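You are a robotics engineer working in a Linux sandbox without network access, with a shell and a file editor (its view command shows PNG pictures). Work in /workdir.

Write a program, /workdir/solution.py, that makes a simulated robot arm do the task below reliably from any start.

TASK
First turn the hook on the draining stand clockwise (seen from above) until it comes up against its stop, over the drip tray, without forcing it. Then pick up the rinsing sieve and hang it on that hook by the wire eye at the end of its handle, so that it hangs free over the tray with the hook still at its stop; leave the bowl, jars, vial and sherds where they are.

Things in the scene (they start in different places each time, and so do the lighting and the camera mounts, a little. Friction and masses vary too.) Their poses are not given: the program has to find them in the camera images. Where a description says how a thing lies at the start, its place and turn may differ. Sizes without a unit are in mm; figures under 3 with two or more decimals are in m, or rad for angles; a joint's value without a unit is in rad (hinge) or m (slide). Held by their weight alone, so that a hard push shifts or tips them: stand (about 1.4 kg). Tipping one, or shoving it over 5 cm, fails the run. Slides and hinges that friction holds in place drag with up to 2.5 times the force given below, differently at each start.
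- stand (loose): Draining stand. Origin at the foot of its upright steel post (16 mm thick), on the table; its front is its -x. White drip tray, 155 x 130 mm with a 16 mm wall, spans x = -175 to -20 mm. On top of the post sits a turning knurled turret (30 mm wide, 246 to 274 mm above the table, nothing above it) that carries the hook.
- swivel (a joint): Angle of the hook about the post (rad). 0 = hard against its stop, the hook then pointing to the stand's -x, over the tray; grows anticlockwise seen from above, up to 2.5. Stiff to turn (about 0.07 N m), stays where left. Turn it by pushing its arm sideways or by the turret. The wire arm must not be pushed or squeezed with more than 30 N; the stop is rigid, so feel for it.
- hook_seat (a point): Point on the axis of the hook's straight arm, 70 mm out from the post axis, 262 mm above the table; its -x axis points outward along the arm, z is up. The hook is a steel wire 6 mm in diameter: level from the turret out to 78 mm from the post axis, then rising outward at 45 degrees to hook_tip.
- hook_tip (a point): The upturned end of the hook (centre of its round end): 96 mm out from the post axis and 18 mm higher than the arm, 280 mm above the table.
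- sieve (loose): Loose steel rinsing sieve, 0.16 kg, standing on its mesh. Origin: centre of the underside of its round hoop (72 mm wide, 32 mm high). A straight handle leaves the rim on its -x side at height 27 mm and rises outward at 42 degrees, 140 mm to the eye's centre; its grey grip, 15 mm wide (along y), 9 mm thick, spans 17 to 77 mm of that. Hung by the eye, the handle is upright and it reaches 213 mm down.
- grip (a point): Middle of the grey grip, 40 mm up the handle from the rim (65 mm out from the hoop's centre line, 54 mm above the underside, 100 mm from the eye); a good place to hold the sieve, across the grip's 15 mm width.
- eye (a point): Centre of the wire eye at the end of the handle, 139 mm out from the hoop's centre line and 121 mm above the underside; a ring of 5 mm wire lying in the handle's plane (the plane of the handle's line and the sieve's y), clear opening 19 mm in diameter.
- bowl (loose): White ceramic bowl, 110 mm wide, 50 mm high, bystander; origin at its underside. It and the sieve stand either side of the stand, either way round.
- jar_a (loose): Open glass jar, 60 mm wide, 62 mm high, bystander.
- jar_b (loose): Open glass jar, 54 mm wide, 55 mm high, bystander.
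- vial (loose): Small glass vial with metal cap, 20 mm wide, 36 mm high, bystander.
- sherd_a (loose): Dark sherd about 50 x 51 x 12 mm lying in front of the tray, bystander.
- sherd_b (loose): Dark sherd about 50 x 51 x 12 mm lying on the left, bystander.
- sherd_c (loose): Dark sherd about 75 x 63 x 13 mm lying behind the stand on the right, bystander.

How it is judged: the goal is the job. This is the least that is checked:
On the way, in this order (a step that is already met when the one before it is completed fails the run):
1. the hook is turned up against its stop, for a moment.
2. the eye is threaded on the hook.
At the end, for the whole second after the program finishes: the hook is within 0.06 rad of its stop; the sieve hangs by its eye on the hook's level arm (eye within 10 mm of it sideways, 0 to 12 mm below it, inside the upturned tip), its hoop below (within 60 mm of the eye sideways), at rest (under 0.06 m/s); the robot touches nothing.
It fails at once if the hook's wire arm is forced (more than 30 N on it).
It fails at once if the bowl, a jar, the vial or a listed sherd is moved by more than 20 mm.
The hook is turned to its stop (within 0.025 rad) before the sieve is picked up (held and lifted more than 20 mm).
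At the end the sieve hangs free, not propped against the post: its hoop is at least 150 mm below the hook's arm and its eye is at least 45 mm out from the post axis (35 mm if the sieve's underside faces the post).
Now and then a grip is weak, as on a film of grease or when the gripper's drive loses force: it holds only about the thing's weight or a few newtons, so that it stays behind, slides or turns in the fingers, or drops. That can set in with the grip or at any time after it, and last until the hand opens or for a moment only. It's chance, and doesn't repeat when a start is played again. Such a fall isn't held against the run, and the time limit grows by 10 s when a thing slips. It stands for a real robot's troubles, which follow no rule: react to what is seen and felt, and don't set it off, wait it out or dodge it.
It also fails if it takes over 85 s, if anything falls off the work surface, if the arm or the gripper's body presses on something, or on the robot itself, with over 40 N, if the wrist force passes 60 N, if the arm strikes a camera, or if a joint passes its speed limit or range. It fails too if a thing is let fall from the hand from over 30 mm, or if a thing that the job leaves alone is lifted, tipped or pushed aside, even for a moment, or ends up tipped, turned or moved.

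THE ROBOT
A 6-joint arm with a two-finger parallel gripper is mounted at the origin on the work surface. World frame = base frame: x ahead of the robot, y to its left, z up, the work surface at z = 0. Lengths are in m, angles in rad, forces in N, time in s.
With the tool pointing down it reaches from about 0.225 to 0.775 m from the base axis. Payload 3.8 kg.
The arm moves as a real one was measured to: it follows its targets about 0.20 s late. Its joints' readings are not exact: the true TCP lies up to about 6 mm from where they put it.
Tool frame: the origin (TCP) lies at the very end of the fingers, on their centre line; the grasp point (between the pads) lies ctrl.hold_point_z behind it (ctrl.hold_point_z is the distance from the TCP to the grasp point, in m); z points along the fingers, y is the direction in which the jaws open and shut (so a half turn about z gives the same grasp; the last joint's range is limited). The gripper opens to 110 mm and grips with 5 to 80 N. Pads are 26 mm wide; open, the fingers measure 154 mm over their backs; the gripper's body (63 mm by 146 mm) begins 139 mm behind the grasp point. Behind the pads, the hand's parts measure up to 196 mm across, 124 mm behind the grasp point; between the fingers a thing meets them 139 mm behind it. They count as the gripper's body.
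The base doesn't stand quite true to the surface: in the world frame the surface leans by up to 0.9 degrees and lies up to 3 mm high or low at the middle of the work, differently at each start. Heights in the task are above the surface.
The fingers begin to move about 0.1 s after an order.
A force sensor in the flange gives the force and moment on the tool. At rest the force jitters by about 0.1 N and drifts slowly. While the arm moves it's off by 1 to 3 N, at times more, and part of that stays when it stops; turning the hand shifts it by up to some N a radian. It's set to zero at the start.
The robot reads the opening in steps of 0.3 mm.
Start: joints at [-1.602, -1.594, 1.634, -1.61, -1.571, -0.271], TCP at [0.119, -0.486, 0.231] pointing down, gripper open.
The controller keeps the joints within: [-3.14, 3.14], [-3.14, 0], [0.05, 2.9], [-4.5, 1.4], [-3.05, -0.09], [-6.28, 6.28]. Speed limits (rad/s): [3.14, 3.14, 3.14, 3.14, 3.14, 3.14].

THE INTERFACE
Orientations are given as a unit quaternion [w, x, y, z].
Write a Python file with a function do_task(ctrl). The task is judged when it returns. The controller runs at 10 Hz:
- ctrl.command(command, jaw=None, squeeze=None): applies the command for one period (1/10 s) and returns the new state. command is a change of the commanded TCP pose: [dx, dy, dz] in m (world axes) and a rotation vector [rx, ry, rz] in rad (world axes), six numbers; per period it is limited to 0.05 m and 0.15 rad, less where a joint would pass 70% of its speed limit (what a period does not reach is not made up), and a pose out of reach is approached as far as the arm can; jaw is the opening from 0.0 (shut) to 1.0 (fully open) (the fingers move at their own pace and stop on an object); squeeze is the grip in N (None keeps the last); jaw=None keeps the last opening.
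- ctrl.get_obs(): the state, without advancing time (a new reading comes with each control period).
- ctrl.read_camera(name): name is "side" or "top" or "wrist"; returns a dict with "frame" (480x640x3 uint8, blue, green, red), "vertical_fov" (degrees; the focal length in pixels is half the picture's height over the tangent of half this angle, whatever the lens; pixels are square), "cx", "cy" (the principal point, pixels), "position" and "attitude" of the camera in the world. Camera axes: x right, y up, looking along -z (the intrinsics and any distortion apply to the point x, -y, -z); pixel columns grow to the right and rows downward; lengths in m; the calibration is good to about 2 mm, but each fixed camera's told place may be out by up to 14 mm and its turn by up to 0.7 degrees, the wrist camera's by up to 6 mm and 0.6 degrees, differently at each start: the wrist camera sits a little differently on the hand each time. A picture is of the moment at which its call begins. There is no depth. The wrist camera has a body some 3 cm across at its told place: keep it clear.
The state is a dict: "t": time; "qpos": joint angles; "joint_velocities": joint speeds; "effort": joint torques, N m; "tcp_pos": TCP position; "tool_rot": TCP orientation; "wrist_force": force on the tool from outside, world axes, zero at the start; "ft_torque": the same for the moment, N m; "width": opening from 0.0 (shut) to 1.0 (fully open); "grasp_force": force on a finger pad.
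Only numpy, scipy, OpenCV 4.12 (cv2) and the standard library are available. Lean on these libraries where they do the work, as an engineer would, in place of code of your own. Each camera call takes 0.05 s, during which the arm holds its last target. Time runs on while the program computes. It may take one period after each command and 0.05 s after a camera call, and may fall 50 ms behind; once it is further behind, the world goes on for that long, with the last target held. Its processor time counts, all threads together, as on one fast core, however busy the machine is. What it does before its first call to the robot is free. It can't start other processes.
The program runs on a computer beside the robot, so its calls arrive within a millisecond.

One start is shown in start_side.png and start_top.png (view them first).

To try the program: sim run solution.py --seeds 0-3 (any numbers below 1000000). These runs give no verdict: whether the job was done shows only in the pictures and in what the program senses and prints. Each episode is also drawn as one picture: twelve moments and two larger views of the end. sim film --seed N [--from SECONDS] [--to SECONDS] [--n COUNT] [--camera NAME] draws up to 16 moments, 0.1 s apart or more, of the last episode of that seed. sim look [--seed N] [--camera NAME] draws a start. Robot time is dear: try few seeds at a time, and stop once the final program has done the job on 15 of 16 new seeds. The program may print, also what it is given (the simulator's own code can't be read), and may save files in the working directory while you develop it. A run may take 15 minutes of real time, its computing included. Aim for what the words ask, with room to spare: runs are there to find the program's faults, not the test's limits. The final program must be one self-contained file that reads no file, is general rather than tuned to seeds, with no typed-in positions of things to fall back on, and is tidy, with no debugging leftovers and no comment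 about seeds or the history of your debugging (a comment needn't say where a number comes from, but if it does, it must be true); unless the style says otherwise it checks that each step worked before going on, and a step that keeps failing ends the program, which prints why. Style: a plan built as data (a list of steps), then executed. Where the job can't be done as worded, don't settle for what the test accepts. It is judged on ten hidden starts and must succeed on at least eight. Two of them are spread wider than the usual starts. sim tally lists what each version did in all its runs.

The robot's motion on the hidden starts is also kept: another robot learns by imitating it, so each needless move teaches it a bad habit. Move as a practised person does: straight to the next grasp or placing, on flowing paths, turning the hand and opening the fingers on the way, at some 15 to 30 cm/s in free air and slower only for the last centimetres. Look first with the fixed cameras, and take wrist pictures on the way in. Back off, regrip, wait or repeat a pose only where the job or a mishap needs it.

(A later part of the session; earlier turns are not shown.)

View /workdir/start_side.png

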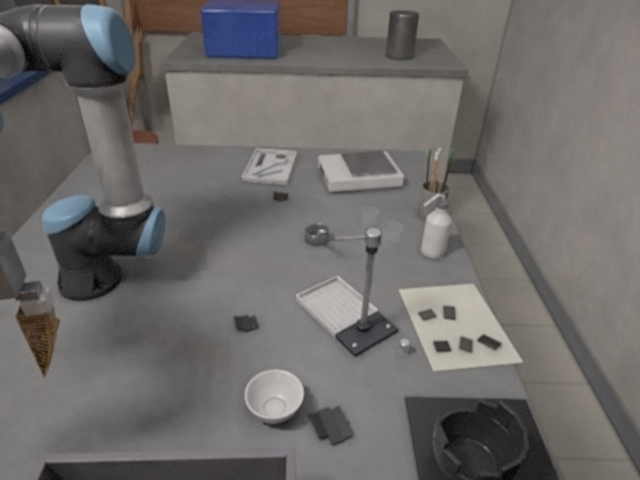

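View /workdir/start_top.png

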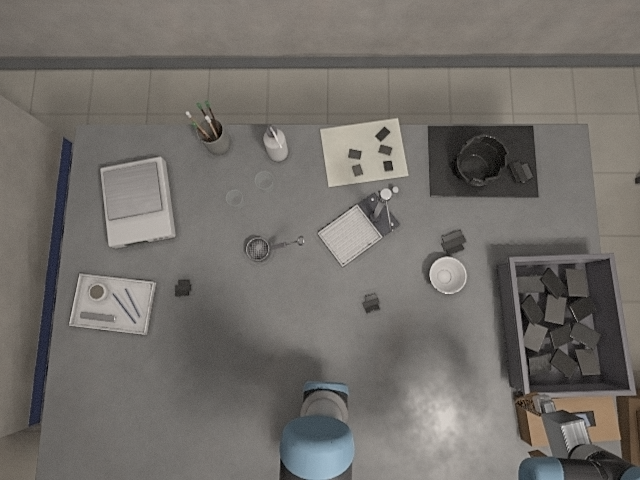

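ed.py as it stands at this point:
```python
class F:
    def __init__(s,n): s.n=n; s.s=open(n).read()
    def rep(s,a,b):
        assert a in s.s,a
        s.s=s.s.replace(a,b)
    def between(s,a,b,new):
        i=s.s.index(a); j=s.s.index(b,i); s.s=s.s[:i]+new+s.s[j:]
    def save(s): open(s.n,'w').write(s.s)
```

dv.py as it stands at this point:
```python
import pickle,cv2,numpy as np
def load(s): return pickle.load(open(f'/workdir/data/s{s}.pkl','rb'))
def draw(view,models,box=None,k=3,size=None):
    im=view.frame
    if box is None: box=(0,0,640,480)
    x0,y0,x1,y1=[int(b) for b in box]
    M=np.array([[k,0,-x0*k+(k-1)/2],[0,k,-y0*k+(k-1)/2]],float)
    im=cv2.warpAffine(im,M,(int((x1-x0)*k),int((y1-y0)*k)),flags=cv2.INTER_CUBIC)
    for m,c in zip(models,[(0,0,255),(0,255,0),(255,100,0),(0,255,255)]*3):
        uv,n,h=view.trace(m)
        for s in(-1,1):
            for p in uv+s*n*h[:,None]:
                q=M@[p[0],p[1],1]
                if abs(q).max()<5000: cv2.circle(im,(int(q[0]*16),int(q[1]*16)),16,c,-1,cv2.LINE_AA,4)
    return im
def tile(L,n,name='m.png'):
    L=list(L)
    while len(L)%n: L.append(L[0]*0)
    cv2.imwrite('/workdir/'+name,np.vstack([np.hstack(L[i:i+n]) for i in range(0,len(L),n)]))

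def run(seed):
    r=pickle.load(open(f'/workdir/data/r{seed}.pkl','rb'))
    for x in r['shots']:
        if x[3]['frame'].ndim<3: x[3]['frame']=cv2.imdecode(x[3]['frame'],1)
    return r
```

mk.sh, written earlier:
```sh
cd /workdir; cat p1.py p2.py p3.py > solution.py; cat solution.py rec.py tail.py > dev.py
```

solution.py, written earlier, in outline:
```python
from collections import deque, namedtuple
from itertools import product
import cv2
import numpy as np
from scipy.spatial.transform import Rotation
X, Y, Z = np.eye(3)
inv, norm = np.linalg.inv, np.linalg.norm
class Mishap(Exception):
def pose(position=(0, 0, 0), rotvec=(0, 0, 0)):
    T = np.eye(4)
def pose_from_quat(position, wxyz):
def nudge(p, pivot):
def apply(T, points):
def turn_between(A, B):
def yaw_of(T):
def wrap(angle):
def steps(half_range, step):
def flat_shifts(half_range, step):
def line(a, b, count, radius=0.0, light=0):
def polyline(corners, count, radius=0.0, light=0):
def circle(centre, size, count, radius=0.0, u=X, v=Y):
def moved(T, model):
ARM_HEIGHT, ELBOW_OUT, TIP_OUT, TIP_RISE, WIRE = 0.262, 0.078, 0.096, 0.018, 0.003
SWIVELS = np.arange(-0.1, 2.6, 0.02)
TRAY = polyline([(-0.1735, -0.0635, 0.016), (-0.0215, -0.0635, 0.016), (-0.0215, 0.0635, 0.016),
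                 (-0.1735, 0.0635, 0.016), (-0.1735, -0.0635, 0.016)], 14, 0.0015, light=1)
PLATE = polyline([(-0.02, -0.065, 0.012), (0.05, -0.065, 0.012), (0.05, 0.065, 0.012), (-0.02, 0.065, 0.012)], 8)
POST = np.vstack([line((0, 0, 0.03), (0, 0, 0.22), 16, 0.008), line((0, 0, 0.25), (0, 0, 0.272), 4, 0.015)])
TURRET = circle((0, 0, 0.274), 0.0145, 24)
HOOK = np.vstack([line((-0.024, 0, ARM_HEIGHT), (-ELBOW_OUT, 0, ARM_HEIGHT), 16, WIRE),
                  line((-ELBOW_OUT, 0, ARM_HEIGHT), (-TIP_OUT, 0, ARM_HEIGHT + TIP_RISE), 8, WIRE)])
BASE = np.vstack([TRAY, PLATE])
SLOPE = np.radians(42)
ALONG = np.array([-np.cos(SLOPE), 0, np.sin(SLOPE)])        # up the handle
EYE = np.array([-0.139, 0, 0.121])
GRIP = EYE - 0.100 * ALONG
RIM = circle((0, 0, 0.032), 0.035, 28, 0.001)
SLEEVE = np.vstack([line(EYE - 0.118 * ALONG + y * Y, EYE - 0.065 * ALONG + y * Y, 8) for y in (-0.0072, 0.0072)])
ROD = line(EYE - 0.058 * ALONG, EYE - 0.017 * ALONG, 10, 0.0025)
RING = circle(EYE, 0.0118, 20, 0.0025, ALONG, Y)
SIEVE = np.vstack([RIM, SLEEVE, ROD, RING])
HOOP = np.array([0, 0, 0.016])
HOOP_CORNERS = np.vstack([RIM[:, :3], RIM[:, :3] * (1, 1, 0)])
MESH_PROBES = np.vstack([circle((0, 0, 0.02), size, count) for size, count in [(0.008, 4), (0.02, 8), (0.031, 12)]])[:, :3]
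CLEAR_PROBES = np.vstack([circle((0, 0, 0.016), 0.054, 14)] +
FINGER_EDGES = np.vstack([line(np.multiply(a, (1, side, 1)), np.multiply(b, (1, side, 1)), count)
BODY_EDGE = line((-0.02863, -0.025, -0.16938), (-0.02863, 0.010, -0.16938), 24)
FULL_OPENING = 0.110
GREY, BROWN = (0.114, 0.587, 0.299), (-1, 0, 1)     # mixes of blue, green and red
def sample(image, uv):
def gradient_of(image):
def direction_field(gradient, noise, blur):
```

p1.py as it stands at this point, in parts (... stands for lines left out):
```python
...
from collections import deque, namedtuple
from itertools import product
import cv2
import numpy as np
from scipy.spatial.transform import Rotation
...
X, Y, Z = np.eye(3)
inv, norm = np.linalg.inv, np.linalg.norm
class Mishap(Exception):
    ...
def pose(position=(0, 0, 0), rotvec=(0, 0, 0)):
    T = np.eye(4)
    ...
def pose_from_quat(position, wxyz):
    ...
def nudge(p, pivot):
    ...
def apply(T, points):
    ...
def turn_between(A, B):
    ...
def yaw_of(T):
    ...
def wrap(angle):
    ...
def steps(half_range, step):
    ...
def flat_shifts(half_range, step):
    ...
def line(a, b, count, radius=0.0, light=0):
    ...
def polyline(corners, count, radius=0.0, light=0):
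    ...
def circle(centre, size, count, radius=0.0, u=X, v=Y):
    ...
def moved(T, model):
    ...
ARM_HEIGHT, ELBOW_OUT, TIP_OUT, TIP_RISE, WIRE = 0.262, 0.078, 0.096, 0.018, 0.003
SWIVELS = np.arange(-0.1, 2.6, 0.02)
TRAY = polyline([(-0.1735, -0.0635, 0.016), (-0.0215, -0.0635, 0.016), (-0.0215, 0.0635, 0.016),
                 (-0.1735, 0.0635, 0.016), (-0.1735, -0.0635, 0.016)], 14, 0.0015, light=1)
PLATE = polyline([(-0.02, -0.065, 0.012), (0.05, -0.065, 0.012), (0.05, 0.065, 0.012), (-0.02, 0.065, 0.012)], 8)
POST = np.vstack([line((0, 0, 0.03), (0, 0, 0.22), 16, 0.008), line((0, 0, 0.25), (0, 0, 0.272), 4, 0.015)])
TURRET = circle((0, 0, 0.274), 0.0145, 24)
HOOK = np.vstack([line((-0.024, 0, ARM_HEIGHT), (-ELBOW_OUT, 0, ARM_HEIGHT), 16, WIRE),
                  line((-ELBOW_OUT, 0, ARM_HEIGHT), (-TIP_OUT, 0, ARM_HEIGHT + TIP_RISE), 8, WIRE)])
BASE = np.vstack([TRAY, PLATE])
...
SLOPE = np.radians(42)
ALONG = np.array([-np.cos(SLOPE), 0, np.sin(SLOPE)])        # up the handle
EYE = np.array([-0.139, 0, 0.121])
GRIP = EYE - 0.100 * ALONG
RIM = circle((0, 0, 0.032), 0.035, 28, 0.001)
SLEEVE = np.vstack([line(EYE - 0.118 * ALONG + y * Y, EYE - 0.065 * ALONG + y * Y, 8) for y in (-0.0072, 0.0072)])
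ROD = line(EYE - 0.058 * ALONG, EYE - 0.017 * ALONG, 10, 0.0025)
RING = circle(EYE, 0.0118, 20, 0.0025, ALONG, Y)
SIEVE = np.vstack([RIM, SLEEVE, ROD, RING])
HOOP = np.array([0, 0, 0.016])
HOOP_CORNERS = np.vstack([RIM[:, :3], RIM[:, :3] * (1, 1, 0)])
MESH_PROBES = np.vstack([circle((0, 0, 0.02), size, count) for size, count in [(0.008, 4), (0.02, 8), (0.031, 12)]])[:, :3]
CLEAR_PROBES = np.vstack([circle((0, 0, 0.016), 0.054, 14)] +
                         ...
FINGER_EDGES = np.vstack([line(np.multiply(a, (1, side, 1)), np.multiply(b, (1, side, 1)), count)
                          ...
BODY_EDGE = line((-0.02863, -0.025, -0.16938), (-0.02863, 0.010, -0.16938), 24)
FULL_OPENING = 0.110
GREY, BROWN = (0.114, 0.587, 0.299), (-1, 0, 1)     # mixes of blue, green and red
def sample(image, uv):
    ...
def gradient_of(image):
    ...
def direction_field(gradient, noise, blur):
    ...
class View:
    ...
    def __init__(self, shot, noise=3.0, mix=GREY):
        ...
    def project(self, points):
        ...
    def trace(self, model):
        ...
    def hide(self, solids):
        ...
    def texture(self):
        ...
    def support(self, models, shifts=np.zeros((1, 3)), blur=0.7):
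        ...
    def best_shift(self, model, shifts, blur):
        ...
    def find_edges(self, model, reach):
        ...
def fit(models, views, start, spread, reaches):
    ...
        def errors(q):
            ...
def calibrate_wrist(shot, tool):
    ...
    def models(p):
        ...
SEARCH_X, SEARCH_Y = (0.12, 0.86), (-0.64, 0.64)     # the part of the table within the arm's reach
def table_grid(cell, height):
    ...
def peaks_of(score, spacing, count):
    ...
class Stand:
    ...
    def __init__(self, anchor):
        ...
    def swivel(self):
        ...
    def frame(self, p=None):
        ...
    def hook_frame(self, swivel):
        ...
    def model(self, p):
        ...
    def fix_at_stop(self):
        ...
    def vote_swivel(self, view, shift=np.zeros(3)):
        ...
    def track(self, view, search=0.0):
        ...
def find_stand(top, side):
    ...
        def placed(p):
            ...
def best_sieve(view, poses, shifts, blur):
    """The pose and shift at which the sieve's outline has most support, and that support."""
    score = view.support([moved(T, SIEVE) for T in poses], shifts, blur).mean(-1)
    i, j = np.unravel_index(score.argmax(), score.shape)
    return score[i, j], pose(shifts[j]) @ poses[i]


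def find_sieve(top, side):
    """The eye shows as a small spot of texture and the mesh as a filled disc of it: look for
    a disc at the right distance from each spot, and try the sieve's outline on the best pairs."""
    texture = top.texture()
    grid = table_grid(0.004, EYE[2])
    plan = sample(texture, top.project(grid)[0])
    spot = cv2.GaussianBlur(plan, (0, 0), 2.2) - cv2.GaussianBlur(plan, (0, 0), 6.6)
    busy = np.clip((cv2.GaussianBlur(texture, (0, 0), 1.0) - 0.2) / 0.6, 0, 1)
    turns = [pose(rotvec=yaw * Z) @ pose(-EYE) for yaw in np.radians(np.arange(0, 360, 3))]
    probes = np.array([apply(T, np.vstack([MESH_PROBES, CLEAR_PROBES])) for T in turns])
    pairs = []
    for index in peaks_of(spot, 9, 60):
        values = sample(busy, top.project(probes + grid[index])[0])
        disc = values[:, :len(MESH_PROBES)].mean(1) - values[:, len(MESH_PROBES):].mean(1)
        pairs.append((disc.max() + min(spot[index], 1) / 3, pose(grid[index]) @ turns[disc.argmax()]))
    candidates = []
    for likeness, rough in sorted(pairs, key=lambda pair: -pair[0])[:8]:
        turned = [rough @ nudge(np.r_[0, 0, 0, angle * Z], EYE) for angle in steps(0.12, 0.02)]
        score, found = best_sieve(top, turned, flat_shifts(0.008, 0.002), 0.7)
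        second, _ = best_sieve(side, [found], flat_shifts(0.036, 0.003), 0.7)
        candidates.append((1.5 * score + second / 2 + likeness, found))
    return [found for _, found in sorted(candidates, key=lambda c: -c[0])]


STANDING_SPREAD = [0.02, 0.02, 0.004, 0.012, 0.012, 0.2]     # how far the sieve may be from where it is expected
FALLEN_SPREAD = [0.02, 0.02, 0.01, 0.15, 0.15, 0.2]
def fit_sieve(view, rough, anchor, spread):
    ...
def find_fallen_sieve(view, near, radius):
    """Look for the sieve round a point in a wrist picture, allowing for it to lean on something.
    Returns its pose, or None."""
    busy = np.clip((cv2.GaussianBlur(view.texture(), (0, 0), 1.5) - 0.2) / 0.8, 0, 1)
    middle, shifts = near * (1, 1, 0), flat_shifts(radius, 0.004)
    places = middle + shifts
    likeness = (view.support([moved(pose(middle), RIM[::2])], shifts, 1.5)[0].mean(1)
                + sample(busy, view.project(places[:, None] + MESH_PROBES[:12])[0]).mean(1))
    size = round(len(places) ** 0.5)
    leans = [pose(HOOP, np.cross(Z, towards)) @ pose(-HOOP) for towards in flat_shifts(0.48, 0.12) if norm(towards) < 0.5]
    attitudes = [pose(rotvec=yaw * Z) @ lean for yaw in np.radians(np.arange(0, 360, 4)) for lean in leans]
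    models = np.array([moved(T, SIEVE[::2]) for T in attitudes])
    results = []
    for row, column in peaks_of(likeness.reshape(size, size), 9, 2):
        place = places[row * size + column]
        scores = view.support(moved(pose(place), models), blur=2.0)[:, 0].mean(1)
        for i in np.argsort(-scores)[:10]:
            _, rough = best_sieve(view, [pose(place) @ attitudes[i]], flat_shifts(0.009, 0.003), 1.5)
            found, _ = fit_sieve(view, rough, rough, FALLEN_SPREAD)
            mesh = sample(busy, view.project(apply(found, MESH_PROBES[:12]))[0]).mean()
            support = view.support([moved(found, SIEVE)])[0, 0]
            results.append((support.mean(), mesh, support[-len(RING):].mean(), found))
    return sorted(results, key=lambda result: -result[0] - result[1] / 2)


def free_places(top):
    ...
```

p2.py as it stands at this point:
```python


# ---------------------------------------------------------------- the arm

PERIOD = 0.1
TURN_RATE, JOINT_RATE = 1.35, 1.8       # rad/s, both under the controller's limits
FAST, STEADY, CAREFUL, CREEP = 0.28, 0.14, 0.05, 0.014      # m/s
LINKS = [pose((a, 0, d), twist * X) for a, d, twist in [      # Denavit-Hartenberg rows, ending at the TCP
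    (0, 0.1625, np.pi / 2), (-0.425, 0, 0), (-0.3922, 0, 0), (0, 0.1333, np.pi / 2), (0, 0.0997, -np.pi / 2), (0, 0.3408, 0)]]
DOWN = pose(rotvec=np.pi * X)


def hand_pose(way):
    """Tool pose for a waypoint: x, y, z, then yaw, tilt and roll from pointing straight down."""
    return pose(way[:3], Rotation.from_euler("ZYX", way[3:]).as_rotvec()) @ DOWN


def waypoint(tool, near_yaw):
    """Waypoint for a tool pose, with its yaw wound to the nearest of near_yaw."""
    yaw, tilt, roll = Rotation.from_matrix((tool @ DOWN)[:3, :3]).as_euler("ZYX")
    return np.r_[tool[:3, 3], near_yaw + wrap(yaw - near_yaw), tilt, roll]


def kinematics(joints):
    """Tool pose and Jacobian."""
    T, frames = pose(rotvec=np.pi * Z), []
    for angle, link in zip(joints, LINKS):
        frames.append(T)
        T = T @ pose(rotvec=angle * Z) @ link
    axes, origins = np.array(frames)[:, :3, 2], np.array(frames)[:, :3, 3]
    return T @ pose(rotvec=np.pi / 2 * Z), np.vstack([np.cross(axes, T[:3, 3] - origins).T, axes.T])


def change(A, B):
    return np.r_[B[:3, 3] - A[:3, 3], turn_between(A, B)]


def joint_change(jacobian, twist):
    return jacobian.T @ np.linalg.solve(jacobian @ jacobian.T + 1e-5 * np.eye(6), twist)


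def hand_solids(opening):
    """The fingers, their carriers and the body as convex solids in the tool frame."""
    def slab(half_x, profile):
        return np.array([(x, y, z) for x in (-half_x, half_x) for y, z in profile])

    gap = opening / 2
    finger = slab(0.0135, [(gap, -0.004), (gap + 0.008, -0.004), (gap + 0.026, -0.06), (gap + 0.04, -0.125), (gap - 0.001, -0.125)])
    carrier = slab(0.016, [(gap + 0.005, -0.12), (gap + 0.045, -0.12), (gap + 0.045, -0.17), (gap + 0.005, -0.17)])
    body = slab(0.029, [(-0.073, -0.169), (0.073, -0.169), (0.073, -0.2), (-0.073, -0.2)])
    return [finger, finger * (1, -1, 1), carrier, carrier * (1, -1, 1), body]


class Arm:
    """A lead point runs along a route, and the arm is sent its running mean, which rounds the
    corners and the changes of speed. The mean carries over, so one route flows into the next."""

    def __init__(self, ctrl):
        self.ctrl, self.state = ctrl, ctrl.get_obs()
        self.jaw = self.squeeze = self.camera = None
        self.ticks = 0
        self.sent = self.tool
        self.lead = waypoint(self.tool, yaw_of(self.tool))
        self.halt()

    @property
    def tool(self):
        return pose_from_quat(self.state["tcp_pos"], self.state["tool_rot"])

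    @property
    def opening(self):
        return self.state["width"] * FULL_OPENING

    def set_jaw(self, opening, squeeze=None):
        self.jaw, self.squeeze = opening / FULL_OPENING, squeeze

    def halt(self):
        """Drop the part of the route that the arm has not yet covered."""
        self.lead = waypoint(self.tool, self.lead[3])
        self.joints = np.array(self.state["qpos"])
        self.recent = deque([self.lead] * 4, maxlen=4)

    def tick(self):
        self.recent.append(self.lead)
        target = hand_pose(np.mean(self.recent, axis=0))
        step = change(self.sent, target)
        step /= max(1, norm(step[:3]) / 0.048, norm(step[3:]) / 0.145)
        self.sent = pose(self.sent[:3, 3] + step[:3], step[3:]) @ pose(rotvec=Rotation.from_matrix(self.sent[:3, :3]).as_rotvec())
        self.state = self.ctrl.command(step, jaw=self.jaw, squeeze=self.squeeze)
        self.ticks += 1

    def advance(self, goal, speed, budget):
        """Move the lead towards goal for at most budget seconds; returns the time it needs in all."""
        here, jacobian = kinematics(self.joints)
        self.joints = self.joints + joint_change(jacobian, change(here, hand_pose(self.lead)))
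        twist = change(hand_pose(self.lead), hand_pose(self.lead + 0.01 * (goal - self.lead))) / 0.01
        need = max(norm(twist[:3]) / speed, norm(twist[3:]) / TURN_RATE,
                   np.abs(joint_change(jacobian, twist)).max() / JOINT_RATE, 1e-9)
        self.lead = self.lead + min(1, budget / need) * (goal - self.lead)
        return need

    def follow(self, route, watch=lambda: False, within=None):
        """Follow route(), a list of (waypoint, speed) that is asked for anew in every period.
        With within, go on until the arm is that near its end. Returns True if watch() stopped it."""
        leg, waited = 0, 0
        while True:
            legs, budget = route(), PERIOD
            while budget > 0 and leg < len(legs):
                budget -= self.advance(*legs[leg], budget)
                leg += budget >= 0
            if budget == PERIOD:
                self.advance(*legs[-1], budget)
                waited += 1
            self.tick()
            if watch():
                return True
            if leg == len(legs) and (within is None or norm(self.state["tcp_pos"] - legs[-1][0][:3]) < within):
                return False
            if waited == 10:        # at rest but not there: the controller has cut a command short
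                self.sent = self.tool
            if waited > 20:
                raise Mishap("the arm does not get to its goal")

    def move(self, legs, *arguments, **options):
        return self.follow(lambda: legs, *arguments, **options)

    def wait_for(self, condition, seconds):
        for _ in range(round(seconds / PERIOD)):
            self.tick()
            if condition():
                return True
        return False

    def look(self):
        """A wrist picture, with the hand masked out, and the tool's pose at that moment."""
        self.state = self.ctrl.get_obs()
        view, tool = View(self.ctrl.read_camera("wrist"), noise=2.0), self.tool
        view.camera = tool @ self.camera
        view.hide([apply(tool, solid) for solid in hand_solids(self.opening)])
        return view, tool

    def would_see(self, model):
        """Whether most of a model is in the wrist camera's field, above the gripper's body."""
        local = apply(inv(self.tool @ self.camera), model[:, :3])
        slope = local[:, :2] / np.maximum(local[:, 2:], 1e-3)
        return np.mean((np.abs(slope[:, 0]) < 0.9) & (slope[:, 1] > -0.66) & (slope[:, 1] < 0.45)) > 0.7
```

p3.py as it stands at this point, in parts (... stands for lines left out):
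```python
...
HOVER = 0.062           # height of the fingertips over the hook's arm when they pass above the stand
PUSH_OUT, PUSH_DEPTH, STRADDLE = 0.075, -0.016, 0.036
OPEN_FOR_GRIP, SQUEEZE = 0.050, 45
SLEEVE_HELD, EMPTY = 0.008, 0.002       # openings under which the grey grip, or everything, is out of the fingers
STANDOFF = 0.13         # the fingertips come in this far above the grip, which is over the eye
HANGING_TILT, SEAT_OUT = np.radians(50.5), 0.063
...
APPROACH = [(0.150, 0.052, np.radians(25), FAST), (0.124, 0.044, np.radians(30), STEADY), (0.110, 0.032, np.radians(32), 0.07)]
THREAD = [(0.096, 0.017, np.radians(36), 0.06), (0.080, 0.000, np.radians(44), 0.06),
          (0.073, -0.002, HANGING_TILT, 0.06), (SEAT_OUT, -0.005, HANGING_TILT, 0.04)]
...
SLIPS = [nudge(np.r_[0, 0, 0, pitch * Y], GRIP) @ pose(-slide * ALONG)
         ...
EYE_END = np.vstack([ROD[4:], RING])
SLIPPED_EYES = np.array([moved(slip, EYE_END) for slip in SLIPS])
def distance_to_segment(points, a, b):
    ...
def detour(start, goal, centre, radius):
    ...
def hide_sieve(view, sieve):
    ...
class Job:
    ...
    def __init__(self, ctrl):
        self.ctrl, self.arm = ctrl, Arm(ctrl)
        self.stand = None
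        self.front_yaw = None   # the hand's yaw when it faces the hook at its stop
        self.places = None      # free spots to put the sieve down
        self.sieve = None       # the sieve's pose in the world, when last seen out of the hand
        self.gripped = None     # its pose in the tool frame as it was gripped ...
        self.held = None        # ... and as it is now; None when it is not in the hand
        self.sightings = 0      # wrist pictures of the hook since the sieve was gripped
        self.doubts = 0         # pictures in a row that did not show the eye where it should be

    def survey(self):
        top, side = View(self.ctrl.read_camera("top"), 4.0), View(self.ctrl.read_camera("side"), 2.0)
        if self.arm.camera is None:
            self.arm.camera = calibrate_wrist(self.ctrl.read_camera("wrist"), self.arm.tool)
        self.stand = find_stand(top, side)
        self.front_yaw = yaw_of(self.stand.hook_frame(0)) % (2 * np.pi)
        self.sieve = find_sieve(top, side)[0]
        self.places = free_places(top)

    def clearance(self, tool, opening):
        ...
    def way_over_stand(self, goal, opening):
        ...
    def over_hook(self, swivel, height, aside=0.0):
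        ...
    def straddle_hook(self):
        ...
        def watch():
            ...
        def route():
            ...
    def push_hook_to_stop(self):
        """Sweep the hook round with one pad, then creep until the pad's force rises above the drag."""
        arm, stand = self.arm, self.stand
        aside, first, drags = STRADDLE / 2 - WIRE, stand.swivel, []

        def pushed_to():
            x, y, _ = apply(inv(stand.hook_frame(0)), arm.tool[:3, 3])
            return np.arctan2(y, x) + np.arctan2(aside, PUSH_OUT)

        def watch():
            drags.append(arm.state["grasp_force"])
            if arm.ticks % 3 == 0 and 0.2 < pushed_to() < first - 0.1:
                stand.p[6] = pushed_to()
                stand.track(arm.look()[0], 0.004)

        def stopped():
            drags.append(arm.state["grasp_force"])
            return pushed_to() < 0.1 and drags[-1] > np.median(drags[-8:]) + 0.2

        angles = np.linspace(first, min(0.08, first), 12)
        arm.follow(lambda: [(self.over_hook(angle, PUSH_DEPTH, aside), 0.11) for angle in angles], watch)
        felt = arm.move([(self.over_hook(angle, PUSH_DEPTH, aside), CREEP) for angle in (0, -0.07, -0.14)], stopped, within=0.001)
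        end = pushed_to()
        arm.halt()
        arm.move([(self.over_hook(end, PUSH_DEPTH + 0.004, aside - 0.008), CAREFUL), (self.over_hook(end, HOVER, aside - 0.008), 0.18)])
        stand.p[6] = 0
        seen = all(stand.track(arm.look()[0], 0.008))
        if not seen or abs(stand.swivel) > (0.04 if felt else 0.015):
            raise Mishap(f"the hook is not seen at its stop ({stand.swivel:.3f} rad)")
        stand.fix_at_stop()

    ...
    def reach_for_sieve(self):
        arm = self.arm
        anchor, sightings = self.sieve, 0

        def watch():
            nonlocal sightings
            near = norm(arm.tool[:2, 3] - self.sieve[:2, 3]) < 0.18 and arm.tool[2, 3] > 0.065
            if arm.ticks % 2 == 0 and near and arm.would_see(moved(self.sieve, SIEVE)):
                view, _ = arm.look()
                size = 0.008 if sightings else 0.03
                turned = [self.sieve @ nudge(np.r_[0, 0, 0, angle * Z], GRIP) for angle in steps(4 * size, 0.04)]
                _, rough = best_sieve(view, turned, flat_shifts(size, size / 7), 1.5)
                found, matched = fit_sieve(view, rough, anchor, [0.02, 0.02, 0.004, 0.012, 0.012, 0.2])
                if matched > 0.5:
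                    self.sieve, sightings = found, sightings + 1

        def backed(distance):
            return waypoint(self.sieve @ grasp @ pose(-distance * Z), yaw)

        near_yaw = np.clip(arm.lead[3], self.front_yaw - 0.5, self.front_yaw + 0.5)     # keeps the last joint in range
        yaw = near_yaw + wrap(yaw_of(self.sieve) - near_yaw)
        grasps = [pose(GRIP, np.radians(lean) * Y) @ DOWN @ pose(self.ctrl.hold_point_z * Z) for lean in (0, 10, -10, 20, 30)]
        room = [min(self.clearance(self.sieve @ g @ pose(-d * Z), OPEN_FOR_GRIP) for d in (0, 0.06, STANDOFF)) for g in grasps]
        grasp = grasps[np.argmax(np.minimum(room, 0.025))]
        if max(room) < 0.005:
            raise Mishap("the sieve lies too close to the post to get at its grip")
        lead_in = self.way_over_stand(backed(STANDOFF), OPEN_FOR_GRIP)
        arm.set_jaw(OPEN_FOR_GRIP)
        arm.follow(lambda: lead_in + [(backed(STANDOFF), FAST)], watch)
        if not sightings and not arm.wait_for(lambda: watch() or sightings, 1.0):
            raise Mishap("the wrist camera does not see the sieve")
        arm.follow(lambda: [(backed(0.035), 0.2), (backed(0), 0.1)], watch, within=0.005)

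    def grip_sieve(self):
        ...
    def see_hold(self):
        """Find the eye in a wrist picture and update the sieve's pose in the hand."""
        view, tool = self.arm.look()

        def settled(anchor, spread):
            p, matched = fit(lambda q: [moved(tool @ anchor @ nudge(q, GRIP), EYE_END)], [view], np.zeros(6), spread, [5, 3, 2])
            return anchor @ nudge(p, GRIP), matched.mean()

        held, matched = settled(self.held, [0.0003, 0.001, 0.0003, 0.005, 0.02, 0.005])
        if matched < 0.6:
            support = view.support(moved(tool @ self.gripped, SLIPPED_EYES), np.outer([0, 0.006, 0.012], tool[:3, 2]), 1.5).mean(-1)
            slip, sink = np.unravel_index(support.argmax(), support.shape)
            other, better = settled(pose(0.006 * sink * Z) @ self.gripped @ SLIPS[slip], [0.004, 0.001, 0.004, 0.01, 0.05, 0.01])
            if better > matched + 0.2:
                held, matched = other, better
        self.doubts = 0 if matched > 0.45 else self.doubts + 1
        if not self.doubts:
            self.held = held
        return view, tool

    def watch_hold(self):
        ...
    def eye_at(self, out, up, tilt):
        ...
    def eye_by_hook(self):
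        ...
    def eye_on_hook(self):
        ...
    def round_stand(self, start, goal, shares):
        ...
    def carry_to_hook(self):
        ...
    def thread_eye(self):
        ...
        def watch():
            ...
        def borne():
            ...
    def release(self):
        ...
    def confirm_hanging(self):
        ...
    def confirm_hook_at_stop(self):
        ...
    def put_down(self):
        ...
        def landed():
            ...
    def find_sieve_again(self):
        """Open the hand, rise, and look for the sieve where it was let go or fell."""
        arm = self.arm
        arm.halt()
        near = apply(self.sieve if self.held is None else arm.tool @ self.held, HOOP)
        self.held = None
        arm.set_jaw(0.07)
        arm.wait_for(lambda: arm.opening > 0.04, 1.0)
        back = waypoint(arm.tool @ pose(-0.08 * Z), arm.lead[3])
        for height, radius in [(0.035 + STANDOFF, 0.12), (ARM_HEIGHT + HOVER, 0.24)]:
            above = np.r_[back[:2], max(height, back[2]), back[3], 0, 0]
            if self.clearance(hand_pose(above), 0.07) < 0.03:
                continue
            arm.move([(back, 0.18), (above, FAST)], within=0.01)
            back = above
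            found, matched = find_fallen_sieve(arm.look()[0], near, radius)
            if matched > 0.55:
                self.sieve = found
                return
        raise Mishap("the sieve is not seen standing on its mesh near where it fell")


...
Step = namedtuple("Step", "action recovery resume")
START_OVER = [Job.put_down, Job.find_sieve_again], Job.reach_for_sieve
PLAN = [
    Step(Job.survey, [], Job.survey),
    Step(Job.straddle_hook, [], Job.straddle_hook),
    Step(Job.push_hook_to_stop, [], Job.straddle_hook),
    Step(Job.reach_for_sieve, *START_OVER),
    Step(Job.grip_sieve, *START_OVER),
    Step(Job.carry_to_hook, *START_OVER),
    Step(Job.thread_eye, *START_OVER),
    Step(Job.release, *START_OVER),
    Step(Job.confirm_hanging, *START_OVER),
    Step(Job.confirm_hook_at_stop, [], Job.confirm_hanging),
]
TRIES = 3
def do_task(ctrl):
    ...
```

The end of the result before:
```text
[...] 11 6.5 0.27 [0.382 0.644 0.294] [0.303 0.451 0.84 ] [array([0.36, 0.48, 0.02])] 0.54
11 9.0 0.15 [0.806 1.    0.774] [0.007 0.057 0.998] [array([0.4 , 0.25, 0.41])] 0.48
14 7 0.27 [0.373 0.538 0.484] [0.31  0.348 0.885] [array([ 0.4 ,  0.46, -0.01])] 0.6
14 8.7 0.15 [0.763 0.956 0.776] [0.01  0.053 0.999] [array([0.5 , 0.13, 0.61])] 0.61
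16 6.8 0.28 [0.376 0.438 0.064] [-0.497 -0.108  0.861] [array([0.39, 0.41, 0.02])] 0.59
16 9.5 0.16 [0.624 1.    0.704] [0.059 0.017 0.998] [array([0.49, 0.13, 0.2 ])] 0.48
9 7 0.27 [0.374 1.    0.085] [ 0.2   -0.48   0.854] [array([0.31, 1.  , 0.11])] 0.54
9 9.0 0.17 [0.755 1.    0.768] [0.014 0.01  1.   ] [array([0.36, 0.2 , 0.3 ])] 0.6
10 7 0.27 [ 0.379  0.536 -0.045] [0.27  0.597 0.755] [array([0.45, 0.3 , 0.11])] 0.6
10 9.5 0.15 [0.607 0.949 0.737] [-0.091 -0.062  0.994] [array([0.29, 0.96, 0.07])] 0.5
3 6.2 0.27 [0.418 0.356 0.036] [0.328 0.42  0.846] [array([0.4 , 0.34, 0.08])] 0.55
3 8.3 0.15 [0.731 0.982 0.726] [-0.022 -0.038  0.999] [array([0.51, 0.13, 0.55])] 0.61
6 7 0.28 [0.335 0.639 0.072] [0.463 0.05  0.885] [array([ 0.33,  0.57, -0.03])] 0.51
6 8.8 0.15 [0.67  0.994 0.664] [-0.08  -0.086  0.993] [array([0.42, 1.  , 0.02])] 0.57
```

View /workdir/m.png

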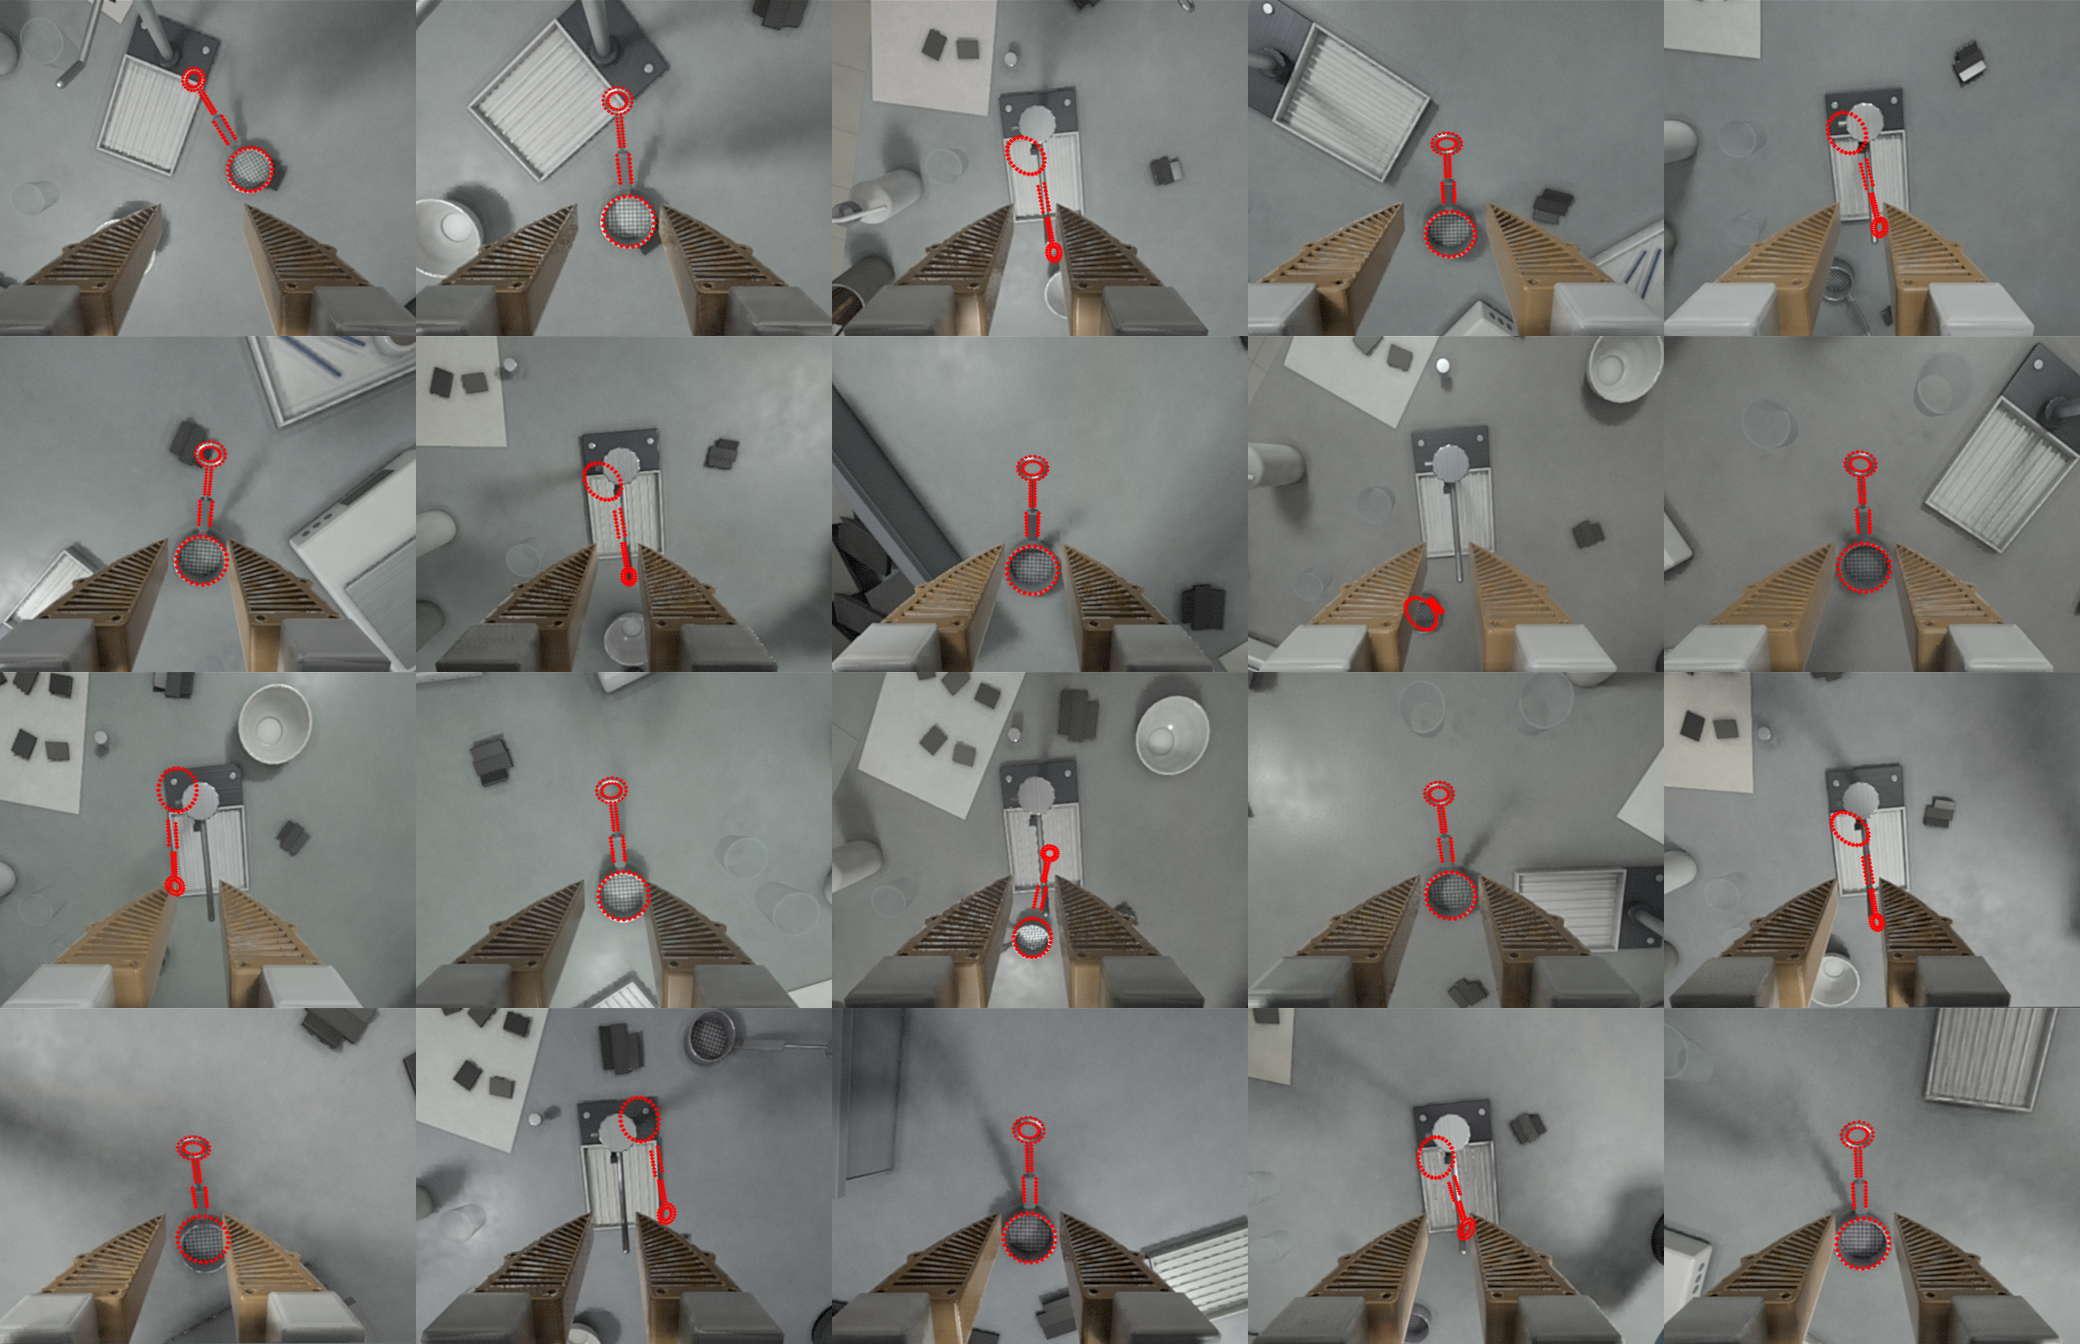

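```bash
cd /workdir; python3 - <<'E'
from ed import F
f=F('p1.py')
f.rep("""            results.append((support.mean(), mesh, support[-len(RING):].mean(), found))
    return sorted(results, key=lambda result: -result[0] - result[1] / 2)
""","""            if mesh > 0.8 and support.mean() > 0.48 and support[-len(RING):].mean() > 0.3:
                results.append((support.mean(), found))
    return max(results, key=lambda result: result[0])[1] if results else None
""")
f.rep("""    return [found for _, found in sorted(candidates, key=lambda c: -c[0])]
""","""    score, found = max(candidates, key=lambda c: c[0])
    if score < 1.2:
        raise Mishap("the sieve is not in the top picture")
    return found
""")
f.save()
f=F('p2.py')
f.between("    def halt(self):","    def tick(",'''    def halt(self):
        """Drop the rest of the route. At a creep, also take back what the arm still lags behind."""
        creeping = norm(change(self.sent, self.tool)[:3]) < 0.015
        self.lead = waypoint(self.tool if creeping else self.sent, self.lead[3])
        self.joints = np.array(self.state["qpos"])
        self.recent = deque([self.lead] * 4, maxlen=4)

''')
f.save()
f=F('p3.py')
f.rep("find_sieve(top, side)[0]","find_sieve(top, side)")
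f.rep("""        self.gripped = None ""","""        self.spread = STANDING_SPREAD
        self.gripped = None """)
f.rep("""        self.places = None ""","""        self.drags = deque(maxlen=9)    # the pad's force while it was turning the hook
        self.places = None """)
f.rep("aside, first, drags = STRADDLE / 2 - WIRE, stand.swivel, []","aside, first = STRADDLE / 2 - WIRE, stand.swivel")
f.rep("""            drags.append(arm.state["grasp_force"])
            if arm.ticks""","""            if arm.state["grasp_force"] > 0.1:
                self.drags.append(arm.state["grasp_force"])
            if arm.ticks""")
f.rep("""            drags.append(arm.state["grasp_force"])
            return pushed_to() < 0.1 and drags[-1] > np.median(drags[-8:]) + 0.2
""","""            drag = np.median(self.drags) if self.drags else 1.0
            return pushed_to() < 0.1 and arm.state["grasp_force"] > drag + 0.25
""")
f.rep("        stand.p[6] = 0\n","        stand.p[6], stand.votes[:] = 0, 0\n")
f.rep("(0.04 if felt else 0.015)","(0.025 if felt else 0.012)")
f.rep("anchor, [0.02, 0.02, 0.004, 0.012, 0.012, 0.2])","anchor, self.spread)")
f.rep("(0, 10, -10, 20, 30)","(0, 10, -10, 20, 30, 40)")
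f.rep("[0.0003, 0.001, 0.0003, 0.005, 0.02, 0.005]","[0.0007, 0.001, 0.0007, 0.005, 0.02, 0.005]")
f.rep("""            support = view.support(moved(tool @ self.gripped, SLIPPED_EYES), np.outer([0, 0.006, 0.012], tool[:3, 2]), 1.5).mean(-1)
""","""            sinks = np.outer([-0.006, 0, 0.006, 0.012], Z)
            support = view.support(moved(tool @ self.gripped, SLIPPED_EYES), sinks @ tool[:3, :3].T, 1.5).mean(-1)
""")
f.rep("pose(0.006 * sink * Z)","pose(sinks[sink])")
f.rep("""            found, matched = find_fallen_sieve(arm.look()[0], near, radius)
            if matched > 0.55:
                self.sieve = found
                return
""","""            found = find_fallen_sieve(arm.look()[0], near, radius)
            if found is not None:
                self.sieve, self.spread = found, FALLEN_SPREAD
                return
            arm.set_jaw(FULL_OPENING)
""")
f.rep("TRIES = 3","TRIES = 4")
f.save()
E
sh mk.sh; mkdir -p looks; (for s in $(seq 100 179); do for c in top side; do p=$(sim look --seed $s --camera $c | sed 's/picture: //'); mv $p looks/${c}_$s.png; done; done) ; ls looks | wc -l
cat > t4.py <<'E'
from solution import *
from dv import *
np.set_printoptions(precision=3,suppress=True,linewidth=190)
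D=[load(s) for s in range(24)]
def shot(n,s):
    d=dict(D[0][n]); d['position']=np.mean([x[n]['position'] for x in D],0); d['attitude']=np.mean([x[n]['attitude'] for x in D],0); d['frame']=cv2.imread(f'looks/{n}_{s}.png'); return d
L=[];rows=[]
for s in range(100,180):
    top,side=View(shot('top',s),4),View(shot('side',s),2)
    try: st=find_stand(top,side); sv=find_sieve(top,side)
    except Mishap as e: print(s,e); continue
    g=apply(sv,GRIP); h=st.hook_frame(0)
    rows.append([*h[:2,3],np.degrees(yaw_of(h)),st.swivel,*g[:2],norm(g[:2]-h[:2,3]),len(free_places(top))])
    L.append(draw(top,[st.model(st.p)[-48:],moved(sv,SIEVE[::2])],(150,160,490,340),.85))
R=np.array(rows); print(R.min(0));print(R.max(0)); print(np.sort(R[:,6])[:8])
tile(L,7)
E
OMP_NUM_THREADS=1 python3 t4.py
```

View /workdir/m.png

```text
160
[  0.462  -0.195 -62.698  -0.1     0.388  -0.437   0.18  143.   ]
[  0.705   0.074 143.806   2.4     0.635   0.367   0.525 378.   ]
[0.18  0.187 0.207 0.213 0.213 0.214 0.215 0.217]
```

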